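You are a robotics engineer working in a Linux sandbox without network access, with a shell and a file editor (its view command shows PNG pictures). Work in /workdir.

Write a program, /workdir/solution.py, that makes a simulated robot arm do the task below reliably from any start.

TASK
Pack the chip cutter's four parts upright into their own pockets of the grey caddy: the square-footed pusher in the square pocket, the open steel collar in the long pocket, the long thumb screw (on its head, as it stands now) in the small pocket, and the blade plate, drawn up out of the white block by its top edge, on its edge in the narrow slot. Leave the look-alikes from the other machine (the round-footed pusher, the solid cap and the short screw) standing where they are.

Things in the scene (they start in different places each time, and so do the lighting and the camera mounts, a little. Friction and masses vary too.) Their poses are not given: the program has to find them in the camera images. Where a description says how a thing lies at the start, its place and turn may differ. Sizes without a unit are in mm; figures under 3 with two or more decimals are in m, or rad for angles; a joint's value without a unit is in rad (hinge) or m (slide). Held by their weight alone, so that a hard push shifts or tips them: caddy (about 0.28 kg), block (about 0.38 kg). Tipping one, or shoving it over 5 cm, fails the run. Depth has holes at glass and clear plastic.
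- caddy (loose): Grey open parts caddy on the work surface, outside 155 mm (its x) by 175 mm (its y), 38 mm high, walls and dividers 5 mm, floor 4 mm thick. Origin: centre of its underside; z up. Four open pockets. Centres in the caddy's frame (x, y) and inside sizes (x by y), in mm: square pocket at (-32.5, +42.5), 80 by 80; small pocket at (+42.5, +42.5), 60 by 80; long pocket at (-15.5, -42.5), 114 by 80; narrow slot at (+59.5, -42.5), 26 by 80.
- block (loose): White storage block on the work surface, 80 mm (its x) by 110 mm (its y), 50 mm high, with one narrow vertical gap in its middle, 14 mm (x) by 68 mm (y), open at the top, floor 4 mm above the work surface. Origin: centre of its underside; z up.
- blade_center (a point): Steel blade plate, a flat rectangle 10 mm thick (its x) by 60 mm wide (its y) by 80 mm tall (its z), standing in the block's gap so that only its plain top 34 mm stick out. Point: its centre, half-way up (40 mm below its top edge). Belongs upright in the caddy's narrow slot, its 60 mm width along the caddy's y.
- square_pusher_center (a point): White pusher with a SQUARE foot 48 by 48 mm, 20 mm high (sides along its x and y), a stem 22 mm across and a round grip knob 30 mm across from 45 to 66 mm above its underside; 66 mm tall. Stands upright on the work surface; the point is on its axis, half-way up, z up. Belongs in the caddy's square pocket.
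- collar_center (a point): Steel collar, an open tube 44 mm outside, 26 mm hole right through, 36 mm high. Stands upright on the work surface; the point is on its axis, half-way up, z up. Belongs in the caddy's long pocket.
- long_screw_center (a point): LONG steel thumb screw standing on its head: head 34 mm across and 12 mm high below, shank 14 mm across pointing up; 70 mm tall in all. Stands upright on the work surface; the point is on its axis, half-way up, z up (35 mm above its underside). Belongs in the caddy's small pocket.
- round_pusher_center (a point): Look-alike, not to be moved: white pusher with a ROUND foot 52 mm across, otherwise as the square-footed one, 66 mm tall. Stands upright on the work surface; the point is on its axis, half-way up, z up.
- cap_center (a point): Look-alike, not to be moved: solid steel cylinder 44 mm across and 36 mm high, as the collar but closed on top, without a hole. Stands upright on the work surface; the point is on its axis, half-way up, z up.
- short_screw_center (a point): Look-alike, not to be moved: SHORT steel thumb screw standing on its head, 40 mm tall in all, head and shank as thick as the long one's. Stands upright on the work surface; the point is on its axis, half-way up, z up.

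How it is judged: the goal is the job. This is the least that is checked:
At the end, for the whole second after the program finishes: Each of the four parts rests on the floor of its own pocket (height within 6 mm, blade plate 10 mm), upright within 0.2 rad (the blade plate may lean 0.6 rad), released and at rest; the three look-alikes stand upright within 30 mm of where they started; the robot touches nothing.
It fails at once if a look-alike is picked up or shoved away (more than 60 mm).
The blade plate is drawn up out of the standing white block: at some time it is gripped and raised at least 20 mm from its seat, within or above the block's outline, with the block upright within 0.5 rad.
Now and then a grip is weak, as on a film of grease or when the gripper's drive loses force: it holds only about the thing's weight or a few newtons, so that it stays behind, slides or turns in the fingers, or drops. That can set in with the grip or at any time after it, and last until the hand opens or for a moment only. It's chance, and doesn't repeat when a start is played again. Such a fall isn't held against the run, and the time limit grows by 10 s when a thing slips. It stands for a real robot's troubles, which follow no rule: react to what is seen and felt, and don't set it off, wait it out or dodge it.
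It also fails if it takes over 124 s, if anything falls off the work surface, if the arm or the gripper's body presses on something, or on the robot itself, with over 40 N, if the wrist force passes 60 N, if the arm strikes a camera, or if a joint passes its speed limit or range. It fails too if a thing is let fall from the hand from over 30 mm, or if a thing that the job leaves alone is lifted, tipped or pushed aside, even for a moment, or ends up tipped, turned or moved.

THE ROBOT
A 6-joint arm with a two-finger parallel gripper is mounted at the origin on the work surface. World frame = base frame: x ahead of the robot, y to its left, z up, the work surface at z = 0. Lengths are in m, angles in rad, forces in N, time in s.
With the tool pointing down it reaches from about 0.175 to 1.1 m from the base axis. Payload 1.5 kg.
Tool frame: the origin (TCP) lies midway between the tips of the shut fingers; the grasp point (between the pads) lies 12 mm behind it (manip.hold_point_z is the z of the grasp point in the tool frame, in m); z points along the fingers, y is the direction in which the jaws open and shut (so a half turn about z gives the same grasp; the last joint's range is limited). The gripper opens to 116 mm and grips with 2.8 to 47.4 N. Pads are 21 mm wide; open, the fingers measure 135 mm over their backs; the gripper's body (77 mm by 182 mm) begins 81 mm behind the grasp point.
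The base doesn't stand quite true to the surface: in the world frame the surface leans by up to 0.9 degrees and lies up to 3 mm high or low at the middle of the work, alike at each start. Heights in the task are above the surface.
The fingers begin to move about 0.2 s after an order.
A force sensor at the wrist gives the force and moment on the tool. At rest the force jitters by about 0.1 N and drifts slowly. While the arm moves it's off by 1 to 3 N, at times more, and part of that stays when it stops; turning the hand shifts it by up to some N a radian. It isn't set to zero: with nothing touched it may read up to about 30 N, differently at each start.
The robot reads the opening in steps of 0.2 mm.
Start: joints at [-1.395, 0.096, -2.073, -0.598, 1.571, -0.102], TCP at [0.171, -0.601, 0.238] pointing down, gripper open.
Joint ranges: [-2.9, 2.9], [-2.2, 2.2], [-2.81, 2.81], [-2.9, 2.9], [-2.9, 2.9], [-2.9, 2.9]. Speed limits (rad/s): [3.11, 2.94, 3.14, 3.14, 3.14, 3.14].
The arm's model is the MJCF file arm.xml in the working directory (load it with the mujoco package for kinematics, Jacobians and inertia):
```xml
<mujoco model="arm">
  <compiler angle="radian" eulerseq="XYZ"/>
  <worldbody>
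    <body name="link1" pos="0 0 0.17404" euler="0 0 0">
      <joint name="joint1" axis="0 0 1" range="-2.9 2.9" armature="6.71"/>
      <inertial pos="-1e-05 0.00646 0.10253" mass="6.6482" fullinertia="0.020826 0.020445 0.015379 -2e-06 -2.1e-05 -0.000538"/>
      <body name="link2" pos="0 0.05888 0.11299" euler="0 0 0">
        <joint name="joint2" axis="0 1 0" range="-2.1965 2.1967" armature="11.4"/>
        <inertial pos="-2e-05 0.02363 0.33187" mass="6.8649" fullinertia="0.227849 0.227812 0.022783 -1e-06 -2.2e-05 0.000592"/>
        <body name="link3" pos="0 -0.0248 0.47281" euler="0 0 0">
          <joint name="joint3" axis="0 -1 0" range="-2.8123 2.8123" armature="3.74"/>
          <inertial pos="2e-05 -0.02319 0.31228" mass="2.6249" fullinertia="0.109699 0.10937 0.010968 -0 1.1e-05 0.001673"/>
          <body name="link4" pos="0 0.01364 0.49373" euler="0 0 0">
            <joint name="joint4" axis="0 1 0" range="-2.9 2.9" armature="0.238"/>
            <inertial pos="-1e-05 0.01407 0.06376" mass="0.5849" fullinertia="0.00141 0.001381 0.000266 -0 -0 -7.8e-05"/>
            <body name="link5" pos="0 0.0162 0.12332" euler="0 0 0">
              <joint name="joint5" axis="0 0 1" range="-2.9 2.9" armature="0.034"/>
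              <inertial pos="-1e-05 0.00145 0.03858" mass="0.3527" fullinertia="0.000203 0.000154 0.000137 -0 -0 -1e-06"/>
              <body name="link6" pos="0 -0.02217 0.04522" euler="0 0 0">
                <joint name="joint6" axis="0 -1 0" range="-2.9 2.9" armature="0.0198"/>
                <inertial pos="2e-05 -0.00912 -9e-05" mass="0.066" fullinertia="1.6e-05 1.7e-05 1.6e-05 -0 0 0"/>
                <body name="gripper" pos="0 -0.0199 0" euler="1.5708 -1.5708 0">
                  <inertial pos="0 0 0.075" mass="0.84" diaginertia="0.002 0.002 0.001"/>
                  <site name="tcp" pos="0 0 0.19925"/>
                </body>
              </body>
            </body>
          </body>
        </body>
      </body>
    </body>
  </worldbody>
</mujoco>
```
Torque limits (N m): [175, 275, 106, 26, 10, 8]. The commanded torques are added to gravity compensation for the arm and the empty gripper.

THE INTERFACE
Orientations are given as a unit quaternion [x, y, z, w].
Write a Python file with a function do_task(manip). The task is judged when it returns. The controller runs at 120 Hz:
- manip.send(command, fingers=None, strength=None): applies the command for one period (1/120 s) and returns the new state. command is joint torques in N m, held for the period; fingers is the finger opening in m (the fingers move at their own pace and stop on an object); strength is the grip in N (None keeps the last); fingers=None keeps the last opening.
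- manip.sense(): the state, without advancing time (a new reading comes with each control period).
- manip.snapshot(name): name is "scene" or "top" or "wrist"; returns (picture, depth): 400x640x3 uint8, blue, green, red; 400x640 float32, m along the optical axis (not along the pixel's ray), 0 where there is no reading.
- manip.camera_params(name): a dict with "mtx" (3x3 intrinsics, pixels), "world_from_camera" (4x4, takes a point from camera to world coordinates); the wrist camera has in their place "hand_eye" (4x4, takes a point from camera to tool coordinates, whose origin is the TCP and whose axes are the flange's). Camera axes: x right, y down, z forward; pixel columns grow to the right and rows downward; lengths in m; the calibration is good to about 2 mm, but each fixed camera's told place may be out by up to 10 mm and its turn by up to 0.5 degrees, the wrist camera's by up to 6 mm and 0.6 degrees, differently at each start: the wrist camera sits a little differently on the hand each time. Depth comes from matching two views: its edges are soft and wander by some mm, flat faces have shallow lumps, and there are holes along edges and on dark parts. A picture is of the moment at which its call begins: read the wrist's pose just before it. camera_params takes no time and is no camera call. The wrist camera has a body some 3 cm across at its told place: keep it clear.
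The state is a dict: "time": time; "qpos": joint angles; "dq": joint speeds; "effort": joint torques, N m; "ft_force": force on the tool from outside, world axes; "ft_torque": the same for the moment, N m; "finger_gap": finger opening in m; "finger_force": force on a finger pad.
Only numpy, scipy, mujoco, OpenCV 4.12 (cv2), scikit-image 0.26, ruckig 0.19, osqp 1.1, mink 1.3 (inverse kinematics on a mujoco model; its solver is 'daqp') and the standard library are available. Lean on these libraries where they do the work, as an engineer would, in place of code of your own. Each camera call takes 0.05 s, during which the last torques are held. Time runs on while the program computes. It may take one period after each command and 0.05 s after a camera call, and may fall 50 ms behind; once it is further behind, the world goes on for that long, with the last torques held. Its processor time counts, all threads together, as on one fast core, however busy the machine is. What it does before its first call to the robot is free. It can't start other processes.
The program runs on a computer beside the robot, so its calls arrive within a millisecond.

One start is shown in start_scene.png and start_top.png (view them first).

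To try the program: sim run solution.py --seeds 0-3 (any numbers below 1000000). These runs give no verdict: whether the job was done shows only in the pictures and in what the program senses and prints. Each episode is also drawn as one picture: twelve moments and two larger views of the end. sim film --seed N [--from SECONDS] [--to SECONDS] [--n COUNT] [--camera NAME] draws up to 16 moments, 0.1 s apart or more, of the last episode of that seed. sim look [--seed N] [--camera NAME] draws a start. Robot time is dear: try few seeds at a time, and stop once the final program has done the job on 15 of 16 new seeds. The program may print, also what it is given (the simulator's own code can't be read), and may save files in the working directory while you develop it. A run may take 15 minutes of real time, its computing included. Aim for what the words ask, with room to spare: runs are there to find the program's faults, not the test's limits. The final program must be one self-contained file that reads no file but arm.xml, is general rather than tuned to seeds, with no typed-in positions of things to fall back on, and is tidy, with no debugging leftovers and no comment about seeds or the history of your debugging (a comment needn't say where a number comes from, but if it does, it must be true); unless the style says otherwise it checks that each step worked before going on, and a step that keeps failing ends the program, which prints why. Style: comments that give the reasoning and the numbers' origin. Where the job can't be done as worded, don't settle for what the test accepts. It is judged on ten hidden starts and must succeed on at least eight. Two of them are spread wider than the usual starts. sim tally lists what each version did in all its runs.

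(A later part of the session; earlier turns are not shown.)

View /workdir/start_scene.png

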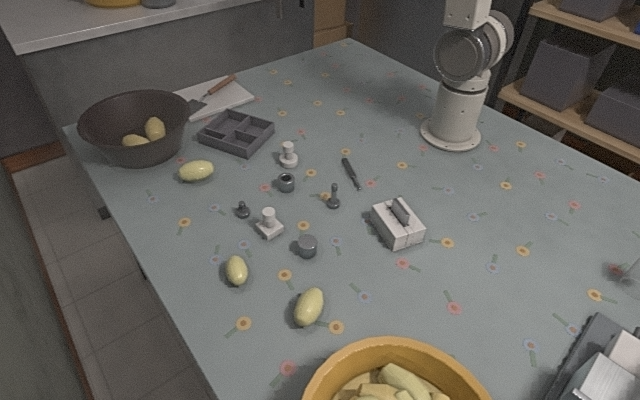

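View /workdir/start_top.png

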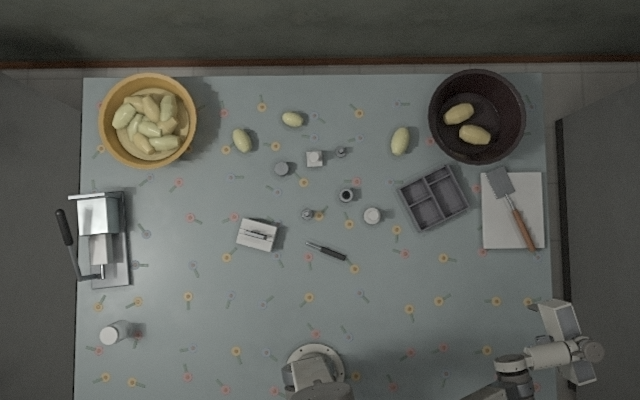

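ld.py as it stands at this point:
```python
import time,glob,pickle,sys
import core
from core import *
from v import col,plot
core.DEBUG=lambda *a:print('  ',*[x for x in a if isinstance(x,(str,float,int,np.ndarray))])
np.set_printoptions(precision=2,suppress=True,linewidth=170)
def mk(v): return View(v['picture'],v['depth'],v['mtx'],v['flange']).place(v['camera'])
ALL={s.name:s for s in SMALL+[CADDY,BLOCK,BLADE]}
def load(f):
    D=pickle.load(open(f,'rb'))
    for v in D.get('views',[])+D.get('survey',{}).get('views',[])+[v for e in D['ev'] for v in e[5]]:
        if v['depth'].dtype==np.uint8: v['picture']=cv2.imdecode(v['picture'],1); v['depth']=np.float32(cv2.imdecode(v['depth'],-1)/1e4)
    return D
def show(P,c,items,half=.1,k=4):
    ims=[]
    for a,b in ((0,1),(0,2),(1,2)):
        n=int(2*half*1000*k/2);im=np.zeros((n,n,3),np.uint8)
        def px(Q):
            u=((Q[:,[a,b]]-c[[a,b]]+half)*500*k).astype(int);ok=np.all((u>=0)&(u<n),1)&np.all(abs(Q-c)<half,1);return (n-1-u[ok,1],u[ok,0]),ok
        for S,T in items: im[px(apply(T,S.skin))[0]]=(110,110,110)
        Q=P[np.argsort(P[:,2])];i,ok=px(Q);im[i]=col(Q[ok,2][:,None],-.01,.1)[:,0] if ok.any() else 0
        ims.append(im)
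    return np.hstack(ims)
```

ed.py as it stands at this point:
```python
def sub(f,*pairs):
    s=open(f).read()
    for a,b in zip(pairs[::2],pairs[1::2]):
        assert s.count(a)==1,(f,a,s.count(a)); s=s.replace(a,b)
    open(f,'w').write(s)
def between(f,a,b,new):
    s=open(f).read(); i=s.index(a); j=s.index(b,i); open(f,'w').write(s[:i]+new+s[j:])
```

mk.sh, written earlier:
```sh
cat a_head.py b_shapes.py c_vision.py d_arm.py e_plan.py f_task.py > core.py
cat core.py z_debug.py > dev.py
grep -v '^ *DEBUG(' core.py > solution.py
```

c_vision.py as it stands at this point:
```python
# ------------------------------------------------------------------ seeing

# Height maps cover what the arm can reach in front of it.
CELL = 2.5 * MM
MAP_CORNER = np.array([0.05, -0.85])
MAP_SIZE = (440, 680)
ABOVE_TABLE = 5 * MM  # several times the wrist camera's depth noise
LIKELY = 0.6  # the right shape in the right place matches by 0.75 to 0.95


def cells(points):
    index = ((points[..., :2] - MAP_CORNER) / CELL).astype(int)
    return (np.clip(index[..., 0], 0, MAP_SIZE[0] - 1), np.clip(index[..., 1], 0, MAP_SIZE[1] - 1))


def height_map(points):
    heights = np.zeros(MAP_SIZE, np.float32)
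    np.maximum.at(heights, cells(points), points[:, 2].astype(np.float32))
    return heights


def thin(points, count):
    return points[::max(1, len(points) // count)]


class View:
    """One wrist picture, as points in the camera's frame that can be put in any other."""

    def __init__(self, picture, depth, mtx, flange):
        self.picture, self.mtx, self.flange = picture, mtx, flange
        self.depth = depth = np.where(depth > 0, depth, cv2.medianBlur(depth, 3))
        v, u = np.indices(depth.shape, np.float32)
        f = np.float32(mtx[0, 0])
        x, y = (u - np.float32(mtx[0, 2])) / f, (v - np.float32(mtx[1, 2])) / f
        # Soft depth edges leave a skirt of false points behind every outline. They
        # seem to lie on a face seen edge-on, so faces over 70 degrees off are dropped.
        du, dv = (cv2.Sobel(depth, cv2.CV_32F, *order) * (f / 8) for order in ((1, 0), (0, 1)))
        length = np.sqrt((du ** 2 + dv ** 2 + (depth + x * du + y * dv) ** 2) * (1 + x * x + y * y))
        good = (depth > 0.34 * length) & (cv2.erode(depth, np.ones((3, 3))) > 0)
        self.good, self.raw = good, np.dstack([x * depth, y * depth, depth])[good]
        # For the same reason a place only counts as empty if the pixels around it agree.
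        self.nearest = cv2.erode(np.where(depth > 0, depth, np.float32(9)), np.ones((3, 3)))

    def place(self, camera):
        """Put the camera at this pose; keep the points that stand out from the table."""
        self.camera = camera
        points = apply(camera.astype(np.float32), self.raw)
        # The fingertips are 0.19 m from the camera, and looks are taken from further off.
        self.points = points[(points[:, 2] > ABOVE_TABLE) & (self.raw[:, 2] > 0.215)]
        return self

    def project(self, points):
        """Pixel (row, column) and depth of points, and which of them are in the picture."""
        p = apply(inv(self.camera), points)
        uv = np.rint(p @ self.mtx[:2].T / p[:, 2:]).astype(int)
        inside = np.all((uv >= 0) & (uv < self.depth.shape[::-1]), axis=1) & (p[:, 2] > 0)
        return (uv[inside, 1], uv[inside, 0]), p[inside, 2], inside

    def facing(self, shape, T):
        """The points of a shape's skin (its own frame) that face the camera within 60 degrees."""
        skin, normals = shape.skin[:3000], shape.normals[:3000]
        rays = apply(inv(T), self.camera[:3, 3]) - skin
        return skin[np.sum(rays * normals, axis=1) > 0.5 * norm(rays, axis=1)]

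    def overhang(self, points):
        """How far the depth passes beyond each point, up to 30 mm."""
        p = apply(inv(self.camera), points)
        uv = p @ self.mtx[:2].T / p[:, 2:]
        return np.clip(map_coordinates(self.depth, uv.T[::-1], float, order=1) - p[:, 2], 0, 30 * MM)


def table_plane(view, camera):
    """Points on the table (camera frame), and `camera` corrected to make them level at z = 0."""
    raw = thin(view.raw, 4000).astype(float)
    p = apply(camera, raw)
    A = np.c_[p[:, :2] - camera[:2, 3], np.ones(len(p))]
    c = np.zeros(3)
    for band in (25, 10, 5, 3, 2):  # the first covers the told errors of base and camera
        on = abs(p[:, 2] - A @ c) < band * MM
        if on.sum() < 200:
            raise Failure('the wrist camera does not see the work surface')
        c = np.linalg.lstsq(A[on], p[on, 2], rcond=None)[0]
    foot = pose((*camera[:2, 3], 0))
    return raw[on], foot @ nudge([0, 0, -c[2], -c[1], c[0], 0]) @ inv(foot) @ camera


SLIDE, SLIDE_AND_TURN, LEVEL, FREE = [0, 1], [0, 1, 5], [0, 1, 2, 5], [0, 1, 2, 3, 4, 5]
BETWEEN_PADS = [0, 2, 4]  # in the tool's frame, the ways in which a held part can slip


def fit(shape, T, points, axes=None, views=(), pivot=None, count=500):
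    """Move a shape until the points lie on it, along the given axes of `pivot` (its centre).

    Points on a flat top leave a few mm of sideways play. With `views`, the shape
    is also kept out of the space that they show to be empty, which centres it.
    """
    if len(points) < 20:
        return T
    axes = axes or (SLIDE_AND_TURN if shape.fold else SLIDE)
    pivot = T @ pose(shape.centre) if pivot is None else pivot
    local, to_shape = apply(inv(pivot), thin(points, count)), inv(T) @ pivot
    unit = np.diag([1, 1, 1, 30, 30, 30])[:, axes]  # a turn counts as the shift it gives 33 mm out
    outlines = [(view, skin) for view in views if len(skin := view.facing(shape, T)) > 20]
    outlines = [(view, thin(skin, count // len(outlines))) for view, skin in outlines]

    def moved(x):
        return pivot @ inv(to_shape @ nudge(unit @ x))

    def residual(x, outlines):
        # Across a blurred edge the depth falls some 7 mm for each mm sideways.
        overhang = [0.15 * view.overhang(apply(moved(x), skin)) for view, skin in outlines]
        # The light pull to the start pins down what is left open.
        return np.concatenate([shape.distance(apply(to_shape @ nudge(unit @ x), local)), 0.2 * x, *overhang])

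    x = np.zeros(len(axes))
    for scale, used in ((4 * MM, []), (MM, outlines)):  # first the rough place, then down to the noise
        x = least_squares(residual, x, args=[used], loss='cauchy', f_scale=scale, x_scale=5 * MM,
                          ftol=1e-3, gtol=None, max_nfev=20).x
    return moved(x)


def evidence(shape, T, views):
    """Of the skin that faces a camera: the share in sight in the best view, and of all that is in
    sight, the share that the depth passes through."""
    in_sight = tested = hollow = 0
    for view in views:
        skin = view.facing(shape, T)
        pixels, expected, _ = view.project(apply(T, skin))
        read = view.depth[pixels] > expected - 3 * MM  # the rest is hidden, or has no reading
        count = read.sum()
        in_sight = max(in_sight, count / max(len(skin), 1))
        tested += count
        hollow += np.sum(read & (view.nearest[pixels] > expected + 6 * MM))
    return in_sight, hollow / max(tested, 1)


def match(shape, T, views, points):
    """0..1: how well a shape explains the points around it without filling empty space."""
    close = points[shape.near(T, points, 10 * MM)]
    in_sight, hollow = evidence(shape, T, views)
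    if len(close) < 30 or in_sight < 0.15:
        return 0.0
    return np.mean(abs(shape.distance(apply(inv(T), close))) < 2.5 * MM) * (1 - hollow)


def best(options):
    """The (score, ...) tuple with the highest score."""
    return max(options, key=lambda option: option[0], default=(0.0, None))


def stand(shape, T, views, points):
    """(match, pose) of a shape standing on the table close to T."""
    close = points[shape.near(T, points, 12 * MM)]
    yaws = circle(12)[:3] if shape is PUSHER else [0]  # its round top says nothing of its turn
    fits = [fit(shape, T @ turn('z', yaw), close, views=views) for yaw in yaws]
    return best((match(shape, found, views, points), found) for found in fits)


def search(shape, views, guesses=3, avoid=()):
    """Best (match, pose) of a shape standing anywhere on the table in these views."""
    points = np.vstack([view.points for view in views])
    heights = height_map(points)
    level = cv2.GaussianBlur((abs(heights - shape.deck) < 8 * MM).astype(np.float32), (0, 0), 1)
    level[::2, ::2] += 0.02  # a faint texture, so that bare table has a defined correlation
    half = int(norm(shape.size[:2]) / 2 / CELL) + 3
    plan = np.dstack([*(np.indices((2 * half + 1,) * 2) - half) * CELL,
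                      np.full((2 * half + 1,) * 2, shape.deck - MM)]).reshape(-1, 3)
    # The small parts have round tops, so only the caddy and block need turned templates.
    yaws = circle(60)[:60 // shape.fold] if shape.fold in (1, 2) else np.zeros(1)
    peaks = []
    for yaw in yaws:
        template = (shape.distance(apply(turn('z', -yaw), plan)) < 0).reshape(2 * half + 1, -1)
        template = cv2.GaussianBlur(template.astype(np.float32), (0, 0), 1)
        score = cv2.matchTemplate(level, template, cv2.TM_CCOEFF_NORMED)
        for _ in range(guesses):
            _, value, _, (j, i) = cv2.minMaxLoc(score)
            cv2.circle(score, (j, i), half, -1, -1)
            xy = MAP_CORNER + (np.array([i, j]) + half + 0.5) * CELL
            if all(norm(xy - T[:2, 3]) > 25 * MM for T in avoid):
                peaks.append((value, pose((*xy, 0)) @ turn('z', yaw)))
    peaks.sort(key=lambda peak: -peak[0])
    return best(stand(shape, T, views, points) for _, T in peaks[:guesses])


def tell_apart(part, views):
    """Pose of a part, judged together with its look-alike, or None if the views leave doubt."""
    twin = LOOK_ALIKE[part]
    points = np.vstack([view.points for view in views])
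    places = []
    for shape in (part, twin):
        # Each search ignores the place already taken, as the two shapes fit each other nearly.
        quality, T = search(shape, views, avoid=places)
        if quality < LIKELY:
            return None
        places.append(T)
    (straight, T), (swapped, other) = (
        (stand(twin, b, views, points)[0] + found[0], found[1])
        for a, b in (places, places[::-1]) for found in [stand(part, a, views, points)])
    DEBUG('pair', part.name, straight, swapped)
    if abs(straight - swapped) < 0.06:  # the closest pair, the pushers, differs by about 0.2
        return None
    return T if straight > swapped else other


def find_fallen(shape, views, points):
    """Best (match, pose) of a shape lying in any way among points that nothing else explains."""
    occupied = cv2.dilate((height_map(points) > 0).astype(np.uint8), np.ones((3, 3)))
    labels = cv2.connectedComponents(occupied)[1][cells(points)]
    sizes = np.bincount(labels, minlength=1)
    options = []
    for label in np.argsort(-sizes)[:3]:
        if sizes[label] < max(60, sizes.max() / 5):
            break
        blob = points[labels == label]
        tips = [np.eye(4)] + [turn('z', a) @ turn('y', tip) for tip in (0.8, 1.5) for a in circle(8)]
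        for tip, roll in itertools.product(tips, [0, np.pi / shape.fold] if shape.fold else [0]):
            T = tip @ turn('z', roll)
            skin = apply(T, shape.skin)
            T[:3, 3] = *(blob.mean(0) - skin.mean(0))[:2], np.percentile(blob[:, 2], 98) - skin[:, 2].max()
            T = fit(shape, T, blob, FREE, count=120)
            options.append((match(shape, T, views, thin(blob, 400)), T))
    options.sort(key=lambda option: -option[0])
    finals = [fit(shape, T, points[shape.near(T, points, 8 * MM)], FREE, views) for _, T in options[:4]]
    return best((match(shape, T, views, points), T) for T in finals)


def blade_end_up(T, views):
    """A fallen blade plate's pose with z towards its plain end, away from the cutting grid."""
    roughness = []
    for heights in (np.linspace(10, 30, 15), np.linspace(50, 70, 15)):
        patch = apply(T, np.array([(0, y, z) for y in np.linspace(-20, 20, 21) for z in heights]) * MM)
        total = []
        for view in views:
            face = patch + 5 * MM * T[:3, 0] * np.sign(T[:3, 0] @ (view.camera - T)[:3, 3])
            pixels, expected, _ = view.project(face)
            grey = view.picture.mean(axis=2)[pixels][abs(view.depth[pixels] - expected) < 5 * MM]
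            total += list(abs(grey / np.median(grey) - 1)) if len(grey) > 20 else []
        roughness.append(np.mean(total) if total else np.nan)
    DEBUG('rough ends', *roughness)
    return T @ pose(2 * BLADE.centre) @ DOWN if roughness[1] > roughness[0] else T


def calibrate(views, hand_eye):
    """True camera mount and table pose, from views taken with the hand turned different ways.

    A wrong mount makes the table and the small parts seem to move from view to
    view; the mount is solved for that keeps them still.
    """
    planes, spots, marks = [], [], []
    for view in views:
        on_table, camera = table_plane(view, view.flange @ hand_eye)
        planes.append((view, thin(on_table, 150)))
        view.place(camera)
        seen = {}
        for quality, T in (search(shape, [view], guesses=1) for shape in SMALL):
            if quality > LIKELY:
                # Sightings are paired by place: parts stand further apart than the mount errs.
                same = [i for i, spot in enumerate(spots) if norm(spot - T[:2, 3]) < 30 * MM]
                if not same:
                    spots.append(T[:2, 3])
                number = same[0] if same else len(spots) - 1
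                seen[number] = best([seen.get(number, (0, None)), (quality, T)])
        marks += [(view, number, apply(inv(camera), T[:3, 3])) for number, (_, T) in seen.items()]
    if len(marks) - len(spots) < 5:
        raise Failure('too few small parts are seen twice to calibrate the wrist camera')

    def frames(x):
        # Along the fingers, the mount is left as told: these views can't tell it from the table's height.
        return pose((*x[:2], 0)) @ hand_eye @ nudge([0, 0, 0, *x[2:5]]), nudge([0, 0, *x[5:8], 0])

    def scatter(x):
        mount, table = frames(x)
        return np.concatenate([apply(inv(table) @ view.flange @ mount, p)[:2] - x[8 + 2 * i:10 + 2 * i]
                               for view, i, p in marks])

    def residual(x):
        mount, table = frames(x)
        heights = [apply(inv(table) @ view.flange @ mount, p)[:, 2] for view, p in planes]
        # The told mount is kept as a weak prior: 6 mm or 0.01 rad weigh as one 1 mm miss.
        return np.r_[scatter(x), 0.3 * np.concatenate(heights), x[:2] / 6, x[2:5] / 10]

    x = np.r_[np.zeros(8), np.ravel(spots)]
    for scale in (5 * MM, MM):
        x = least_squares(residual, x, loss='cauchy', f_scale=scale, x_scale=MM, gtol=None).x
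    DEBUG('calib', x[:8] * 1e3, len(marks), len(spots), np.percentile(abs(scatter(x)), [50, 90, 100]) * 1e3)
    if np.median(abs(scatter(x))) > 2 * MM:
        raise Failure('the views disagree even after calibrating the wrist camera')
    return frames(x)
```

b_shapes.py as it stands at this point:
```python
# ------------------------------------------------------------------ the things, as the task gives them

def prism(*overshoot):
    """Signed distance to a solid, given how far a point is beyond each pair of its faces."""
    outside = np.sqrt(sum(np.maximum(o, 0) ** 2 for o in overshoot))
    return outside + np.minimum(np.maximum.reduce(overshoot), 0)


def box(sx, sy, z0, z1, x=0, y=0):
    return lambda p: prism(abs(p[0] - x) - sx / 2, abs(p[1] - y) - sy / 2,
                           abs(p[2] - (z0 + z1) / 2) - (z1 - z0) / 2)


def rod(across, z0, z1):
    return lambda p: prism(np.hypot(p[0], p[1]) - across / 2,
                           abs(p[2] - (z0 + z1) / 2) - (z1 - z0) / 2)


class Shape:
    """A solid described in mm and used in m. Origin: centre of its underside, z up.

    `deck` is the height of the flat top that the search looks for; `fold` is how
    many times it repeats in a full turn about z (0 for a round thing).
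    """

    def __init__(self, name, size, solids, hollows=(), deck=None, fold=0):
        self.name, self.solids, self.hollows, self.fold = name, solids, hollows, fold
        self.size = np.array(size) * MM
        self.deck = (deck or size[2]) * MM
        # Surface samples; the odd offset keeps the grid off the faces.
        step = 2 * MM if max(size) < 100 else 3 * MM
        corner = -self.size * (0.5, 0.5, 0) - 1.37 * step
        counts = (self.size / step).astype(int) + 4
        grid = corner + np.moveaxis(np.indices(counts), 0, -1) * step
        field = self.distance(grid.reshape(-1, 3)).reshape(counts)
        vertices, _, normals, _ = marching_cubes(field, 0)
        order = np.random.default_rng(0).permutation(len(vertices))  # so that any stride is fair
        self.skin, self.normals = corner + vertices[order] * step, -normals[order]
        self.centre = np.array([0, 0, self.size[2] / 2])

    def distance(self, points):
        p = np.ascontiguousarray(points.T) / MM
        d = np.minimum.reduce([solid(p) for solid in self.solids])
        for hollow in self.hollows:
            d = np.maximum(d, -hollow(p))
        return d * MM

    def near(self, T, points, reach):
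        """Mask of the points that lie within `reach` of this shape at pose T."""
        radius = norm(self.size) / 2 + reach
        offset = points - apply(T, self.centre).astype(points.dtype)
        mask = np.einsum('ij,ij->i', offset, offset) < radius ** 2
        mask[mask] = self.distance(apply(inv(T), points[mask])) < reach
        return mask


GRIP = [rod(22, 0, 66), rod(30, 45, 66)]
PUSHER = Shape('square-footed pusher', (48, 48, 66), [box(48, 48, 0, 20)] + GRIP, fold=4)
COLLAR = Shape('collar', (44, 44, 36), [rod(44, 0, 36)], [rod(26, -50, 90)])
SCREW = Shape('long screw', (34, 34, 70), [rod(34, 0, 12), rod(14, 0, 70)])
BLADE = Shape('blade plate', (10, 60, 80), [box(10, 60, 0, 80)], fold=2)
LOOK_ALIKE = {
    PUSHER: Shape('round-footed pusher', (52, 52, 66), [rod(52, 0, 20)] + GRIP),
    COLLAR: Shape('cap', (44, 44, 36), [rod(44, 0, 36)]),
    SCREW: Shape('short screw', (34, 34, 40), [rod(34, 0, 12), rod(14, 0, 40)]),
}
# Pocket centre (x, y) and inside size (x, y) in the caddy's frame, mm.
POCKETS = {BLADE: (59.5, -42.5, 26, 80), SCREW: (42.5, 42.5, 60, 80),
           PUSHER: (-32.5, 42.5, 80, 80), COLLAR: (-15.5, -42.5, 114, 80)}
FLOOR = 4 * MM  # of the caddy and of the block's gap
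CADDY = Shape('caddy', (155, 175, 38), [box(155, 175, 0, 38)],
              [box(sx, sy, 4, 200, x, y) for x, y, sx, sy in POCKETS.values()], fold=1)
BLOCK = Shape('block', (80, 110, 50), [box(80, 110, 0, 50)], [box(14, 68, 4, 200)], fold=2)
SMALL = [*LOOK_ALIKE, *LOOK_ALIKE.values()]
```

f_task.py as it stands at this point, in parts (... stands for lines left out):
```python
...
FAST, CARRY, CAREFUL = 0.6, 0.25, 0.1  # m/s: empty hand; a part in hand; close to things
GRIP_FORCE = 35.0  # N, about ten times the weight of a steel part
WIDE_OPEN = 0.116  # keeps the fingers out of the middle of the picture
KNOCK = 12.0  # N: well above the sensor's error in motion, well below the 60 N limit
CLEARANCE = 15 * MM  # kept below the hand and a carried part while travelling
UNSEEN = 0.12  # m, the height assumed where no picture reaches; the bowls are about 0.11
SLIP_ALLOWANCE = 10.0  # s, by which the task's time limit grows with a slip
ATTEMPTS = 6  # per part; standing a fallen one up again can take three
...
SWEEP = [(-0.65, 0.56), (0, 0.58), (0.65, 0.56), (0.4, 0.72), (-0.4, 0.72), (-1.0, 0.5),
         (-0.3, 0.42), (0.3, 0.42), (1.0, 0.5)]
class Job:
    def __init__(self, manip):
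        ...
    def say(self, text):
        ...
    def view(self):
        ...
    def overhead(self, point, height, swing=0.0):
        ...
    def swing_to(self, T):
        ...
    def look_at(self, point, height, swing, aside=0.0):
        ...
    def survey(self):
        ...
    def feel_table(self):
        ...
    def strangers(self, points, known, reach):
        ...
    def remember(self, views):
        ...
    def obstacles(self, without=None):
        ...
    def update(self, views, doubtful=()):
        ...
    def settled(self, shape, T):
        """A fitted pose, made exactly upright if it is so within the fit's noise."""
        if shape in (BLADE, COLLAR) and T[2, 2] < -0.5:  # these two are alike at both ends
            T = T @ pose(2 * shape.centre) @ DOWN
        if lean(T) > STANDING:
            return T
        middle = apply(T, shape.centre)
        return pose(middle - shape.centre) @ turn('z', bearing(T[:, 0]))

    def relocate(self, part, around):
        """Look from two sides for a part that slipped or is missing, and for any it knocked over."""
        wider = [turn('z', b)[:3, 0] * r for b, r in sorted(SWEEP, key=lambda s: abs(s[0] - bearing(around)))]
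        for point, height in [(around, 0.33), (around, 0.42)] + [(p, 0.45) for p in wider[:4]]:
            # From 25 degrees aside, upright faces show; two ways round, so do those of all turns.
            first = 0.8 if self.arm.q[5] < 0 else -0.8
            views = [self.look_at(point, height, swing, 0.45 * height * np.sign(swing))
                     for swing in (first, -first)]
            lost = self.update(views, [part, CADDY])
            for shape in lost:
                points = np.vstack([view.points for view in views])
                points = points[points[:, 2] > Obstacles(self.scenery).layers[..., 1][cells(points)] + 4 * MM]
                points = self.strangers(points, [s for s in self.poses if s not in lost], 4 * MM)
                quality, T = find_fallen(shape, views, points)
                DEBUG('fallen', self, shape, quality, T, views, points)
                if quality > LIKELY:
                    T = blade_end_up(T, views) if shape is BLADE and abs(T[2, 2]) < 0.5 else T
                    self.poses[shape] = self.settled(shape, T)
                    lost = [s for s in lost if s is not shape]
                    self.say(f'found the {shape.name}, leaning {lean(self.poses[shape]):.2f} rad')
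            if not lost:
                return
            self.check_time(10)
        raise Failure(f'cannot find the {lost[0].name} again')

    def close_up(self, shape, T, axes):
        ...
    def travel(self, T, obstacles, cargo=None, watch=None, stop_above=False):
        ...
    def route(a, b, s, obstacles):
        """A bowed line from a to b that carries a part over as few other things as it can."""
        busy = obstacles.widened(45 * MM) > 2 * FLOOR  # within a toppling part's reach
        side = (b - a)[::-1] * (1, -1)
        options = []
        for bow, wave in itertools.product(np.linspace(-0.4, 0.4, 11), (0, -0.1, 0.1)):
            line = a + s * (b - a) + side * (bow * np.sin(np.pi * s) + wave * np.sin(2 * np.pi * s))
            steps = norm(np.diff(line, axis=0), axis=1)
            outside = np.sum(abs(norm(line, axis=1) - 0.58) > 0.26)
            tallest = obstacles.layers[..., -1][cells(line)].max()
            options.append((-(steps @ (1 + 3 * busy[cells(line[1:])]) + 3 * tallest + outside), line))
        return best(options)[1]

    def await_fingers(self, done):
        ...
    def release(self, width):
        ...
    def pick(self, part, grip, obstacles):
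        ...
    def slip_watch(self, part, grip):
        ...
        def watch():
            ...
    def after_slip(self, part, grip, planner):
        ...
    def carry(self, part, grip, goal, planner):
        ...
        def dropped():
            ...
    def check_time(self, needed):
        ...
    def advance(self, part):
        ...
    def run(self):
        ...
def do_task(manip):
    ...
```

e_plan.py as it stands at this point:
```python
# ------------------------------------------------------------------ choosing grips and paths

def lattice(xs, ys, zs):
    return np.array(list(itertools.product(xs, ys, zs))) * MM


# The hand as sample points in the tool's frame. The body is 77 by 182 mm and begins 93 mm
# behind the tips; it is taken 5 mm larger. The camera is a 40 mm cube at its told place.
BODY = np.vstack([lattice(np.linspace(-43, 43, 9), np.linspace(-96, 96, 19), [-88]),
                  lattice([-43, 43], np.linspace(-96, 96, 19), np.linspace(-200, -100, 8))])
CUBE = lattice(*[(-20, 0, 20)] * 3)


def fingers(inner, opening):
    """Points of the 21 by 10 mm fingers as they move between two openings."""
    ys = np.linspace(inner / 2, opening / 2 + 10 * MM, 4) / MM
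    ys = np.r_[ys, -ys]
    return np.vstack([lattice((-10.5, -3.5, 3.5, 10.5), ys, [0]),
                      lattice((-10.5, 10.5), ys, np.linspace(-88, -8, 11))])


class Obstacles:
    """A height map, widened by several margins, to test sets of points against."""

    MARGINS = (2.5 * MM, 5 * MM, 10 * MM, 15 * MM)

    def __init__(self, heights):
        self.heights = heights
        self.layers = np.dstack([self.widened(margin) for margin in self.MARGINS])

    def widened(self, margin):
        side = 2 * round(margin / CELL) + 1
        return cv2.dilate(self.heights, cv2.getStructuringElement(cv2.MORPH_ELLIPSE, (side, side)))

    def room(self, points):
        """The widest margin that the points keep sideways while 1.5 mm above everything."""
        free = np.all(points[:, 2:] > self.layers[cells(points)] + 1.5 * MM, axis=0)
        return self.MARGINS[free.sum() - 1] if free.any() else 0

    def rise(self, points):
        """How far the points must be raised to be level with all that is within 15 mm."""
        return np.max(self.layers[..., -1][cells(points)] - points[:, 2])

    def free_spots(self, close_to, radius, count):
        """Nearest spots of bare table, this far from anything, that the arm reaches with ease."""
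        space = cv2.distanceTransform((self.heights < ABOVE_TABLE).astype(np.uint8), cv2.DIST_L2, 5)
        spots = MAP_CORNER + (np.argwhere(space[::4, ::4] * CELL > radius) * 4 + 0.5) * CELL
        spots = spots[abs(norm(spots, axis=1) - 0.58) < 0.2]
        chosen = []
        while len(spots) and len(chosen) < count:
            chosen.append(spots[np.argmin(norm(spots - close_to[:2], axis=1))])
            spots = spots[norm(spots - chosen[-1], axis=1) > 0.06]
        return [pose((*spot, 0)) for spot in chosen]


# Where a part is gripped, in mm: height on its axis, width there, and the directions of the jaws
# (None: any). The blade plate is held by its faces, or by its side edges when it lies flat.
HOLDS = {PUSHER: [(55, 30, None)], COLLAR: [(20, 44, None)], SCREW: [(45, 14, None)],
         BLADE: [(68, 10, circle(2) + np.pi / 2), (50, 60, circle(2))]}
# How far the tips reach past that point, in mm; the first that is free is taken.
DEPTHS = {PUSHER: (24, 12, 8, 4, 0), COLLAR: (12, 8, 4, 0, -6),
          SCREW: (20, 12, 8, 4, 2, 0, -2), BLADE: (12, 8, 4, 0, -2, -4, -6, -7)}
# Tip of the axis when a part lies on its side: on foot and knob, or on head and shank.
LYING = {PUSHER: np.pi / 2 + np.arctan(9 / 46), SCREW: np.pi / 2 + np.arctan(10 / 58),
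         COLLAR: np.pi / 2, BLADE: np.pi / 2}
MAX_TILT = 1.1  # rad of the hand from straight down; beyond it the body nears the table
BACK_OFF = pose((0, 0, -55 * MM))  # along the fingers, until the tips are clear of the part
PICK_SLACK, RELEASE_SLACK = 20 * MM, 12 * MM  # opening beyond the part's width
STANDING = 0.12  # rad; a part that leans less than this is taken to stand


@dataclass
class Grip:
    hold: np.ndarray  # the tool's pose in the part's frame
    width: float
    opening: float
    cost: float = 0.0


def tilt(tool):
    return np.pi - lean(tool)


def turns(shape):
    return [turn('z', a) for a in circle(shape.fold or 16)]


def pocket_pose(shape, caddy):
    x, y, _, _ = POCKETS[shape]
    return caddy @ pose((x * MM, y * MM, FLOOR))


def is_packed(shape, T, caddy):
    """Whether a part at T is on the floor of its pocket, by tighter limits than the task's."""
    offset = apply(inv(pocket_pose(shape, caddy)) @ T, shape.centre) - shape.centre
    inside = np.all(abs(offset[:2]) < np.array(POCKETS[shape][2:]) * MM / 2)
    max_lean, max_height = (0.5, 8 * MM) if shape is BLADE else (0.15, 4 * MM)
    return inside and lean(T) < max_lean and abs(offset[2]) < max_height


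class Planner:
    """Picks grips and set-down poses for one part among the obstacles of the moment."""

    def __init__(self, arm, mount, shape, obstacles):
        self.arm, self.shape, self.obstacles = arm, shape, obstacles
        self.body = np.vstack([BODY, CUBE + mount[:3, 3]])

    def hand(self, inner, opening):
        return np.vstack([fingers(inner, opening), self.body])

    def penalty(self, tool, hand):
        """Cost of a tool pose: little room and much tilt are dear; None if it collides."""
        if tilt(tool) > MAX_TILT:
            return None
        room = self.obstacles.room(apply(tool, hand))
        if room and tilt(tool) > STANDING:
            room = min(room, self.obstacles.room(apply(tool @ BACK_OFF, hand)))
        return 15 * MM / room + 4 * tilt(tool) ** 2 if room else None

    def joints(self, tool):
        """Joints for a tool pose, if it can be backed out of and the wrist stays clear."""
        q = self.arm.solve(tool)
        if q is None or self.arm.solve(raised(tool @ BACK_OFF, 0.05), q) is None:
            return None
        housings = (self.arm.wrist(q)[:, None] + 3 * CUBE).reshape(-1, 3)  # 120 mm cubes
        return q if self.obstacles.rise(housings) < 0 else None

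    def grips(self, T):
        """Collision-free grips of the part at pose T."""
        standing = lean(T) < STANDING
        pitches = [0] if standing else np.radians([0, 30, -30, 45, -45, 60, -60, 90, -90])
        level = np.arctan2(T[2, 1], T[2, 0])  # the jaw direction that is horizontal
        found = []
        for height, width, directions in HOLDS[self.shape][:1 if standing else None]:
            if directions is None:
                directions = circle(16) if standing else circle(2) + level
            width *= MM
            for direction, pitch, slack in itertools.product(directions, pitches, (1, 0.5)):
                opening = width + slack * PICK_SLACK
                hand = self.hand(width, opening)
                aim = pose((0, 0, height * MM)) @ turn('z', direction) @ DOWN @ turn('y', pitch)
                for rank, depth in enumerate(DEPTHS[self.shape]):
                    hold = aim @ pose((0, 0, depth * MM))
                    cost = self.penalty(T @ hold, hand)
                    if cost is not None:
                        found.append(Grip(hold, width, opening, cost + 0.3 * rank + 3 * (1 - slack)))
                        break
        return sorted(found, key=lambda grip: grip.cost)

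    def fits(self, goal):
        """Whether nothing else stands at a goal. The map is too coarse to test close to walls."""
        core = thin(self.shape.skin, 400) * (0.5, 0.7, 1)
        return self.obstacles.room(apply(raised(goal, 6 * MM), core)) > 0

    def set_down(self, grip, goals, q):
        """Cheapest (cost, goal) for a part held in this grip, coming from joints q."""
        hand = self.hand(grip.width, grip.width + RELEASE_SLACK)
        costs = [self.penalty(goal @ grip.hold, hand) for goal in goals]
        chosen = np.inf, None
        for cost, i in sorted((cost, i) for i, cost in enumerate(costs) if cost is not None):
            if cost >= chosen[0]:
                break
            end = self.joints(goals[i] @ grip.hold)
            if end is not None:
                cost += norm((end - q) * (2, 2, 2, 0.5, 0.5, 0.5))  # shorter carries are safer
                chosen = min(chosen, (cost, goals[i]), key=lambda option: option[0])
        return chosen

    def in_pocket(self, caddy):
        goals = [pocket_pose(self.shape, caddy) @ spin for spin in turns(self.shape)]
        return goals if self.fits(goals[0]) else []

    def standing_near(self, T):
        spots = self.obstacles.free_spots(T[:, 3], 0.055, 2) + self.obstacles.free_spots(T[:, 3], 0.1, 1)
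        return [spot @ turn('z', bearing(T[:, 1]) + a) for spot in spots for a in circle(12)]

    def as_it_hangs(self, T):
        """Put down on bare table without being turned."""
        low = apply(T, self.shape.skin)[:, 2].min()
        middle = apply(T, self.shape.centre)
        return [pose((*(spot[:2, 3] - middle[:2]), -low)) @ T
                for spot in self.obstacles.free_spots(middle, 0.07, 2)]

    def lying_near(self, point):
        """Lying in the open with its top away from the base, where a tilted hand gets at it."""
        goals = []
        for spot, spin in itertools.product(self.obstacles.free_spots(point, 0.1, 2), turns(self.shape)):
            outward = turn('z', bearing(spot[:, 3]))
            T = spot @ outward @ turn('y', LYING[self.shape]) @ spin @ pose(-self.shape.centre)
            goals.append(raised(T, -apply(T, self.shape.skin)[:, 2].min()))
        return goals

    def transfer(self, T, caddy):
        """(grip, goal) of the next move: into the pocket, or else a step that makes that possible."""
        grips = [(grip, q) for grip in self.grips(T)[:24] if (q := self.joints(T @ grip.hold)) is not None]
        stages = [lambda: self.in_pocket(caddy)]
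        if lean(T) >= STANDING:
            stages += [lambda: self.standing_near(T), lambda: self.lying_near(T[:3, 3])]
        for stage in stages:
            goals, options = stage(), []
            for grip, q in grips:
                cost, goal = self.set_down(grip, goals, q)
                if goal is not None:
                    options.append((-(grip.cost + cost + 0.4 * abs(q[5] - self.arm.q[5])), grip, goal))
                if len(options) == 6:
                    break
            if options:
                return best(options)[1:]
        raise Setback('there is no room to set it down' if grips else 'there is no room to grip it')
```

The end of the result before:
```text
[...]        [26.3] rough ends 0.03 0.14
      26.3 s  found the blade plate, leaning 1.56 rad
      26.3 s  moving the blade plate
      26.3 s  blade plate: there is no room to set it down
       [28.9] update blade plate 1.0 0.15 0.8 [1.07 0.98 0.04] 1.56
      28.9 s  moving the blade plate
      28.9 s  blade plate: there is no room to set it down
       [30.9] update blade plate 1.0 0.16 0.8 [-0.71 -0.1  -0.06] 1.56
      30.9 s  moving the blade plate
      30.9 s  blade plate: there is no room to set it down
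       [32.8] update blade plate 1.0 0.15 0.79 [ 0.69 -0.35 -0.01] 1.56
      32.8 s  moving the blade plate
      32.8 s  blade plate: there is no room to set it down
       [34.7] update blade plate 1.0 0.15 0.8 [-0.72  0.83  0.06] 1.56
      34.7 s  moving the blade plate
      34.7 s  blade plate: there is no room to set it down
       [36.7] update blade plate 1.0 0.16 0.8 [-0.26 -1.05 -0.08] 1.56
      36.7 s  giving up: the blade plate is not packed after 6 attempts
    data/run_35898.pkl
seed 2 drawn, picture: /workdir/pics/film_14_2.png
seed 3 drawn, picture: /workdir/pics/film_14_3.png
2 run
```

```bash
cd /workdir; cat >> ld.py <<'E'
class Fake:
    def sense(s): return dict(time=0,qpos=np.array([0,.1,-2.1,-.6,1.57,0]),dq=np.zeros(6),ft_force=np.zeros(3),finger_gap=.03,finger_force=0)
    def camera_params(s,n): return dict(mtx=np.eye(3),hand_eye=np.eye(4))
def job(D):
    S=D['survey'];J=Job(Fake());J.poses={ALL[k]:T for k,T in S['poses'].items()};J.scenery=S['scenery'];J.seen=S['seen'];J.mount=S['mount'];J.arm.table=S['table'];return J
E
cat > t5.py <<'E'
from ld import *
D=load('data/run_35898.pkl');J=job(D)
e=[e for e in D['ev'] if e[0]=='fallen'][0];V=[mk(v) for v in e[5]];T=blade_end_up(e[4],V);print(T)
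a=np.hstack([v.picture for v in V]);cv2.imwrite('pics/m.png',np.vstack([a[:,:1200],show(e[6],apply(T,BLADE.centre),[(BLADE,T)],.05,8)]))
P=Planner(J.arm,J.mount,BLADE,J.obstacles(BLADE))
for g in P.grips(T):
    q=P.joints(T@g.hold);print(round(g.cost,2),g.width,g.opening,round(tilt(T@g.hold),2),(T@g.hold)[:3,2:].T,q, None if q is None else [round(P.set_down(g,G,q)[0],1) for G in (P.in_pocket(J.poses[CADDY]),P.standing_near(T),P.lying_near(T[:3,3]))])
E
python t5.py
```

View /workdir/pics/m.png

```text
   rough ends 0.034369591658495555 0.14114181025945732
[[-0.02 -0.15 -0.99  0.48]
 [ 0.   -0.99  0.15 -0.04]
 [-1.   -0.    0.02  0.  ]
 [ 0.    0.    0.    1.  ]]
1.9 0.06 0.08 0.02 [[-0.02  0.   -1.  ]
 [ 0.43 -0.03  0.  ]] None None
1.9 0.06 0.08 0.02 [[-0.02  0.   -1.  ]
 [ 0.43 -0.03  0.  ]] [-0.21  0.36 -2.58 -1.36  1.56 -0.06] [inf, inf, inf]
3.23 0.06 0.08 0.51 [[ 0.48 -0.07 -0.87]
 [ 0.43 -0.03  0.01]] None None
3.23 0.06 0.08 0.51 [[ 0.48 -0.07 -0.87]
 [ 0.43 -0.03  0.01]] None None
3.4 0.06 0.06999999999999999 0.02 [[-0.02  0.   -1.  ]
 [ 0.43 -0.03  0.  ]] None None
3.4 0.06 0.06999999999999999 0.02 [[-0.02  0.   -1.  ]
 [ 0.43 -0.03  0.  ]] [-0.21  0.36 -2.58 -1.36  1.56 -0.06] [inf, inf, inf]
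4.73 0.06 0.06999999999999999 0.51 [[ 0.48 -0.07 -0.87]
 [ 0.43 -0.03  0.01]] None None
4.73 0.06 0.06999999999999999 0.51 [[ 0.48 -0.07 -0.87]
 [ 0.43 -0.03  0.01]] None None
5.17 0.06 0.08 0.77 [[ 0.69 -0.1  -0.72]
 [ 0.43 -0.03  0.01]] None None
5.17 0.06 0.08 0.77 [[ 0.69 -0.1  -0.72]
 [ 0.43 -0.03  0.01]] None None
6.67 0.06 0.06999999999999999 0.77 [[ 0.69 -0.1  -0.72]
 [ 0.43 -0.03  0.01]] None None
6.67 0.06 0.06999999999999999 0.77 [[ 0.69 -0.1  -0.72]
 [ 0.43 -0.03  0.01]] None None
```

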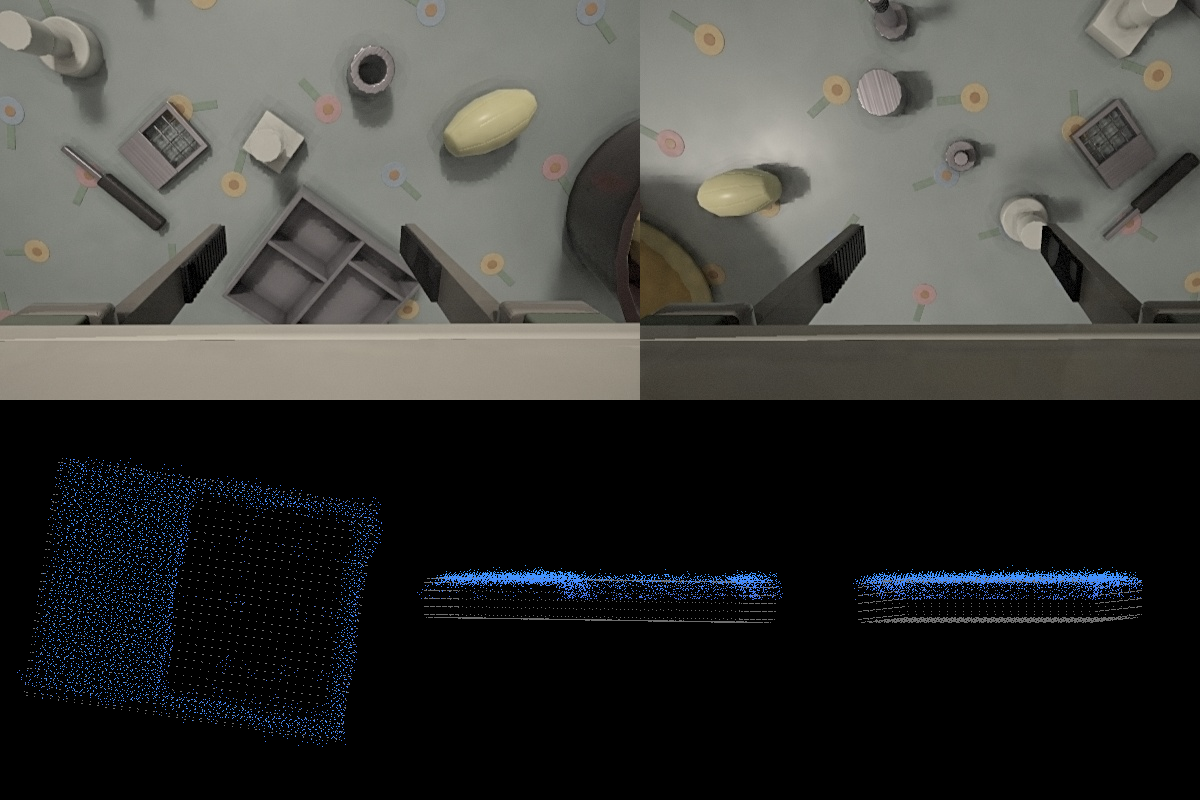

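```bash
cd /workdir; python - <<'E'
from ed import *
between('c_vision.py',"def blade_end_up","def calibrate","")
sub('b_shapes.py',"BLADE = Shape('blade plate', (10, 60, 80), [box(10, 60, 0, 80)], fold=2)","""# Depth passes through the plate's cutting grid, a window measured in wrist pictures. It shows
# which end of a fallen plate is the top.
BLADE = Shape('blade plate', (10, 60, 80), [box(10, 60, 0, 80)], [box(50, 44, 8, 46)], fold=2)""")
sub('f_task.py',"""                    T = blade_end_up(T, views) if shape is BLADE and abs(T[2, 2]) < 0.5 else T
""","","""        if shape in (BLADE, COLLAR) and T[2, 2] < -0.5:  # these two are alike at both ends""","""        if shape is COLLAR and T[2, 2] < -0.5:  # it is alike at both ends""",
"outside = np.sum(abs(norm(line, axis=1) - 0.58) > 0.26)","outside = 10 * np.sum(np.maximum(EASY_REACH[0] - norm(line, axis=1), 0))")
sub('e_plan.py',"""        spots = spots[abs(norm(spots, axis=1) - 0.58) < 0.2]
""","""        spots = spots[(norm(spots, axis=1) > EASY_REACH[0]) & (norm(spots, axis=1) < EASY_REACH[1])]
""","class Obstacles:","""# Distances from the base. With the hand down at the table, the elbow meets its limit at 0.36 m.
EASY_REACH = (0.43, 0.8)


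class Obstacles:""","raised(T, -apply(T, self.shape.skin)[:, 2].min())","raised(T, 1.5 * MM - apply(T, self.shape.skin)[:, 2].min())",
"pose((*(spot[:2, 3] - middle[:2]), -low))","pose((*(spot[:2, 3] - middle[:2]), 1.5 * MM - low))",
"""        pitches = [0] if standing else np.radians([0, 30, -30, 45, -45, 60, -60, 90, -90])
""","""        # Past 90 degrees the fingers would come over a foot or head; the blade plate has none.
        pitches = [0, 30, 45, 60, 90] + [135] * (self.shape is BLADE)
        pitches = [0] if standing else np.radians(np.union1d(pitches, np.negative(pitches)))
""")
E
sh mk.sh; cat > t5.py <<'E'
from ld import *
D=load('data/run_35898.pkl');J=job(D)
e=[e for e in D['ev'] if e[0]=='fallen'][0];V=[mk(v) for v in e[5]];t=time.time();q,T=find_fallen(BLADE,V,e[6]);print(q,T,time.time()-t)
P=Planner(J.arm,J.mount,BLADE,J.obstacles(BLADE))
t=time.time();g,goal=P.transfer(T,J.poses[CADDY]);print(g,goal,time.time()-t)
# planner coverage: every part lying at random free spots and turns
rng=np.random.default_rng(0)
for S in POCKETS:
    P=Planner(J.arm,J.mount,S,J.obstacles(S));out=[];ts=[]
    for i in range(14):
        spot=P.obstacles.free_spots(np.array([rng.uniform(.4,.7),rng.uniform(-.3,.3)]),.05,1)[0]
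        T=spot@turn('z',rng.uniform(0,7))@turn('y',LYING[S])@pose(-S.centre);T=raised(T,-apply(T,S.skin)[:,2].min());seq=''
        for k in range(4):
            t=time.time()
            try: g,goal=P.transfer(T,J.poses[CADDY])
            except Setback as e: seq+='X';break
            finally: ts.append(time.time()-t)
            if is_packed(S,goal,J.poses[CADDY]): seq+='P';break
            seq+='S' if lean(goal)<.1 else 'L';T=raised(goal,-apply(goal,S.skin)[:,2].min())
        out.append(seq)
    print(S.name,out,max(ts))
E
python t5.py
```

```text
0.962508700940084 [[-0.01 -0.16 -0.99  0.48]
 [ 0.   -0.99  0.16 -0.04]
 [-1.   -0.    0.01  0.  ]
 [ 0.    0.    0.    1.  ]] 0.45034217834472656
Traceback (most recent call last):
  File "/workdir/t5.py", line 5, in <module>
    t=time.time();g,goal=P.transfer(T,J.poses[CADDY]);print(g,goal,time.time()-t)
                         ~~~~~~~~~~^^^^^^^^^^^^^^^^^^
  File "/workdir/core.py", line 800, in transfer
    raise Setback('there is no room to set it down' if grips else 'there is no room to grip it')
core.Setback: there is no room to set it down
```

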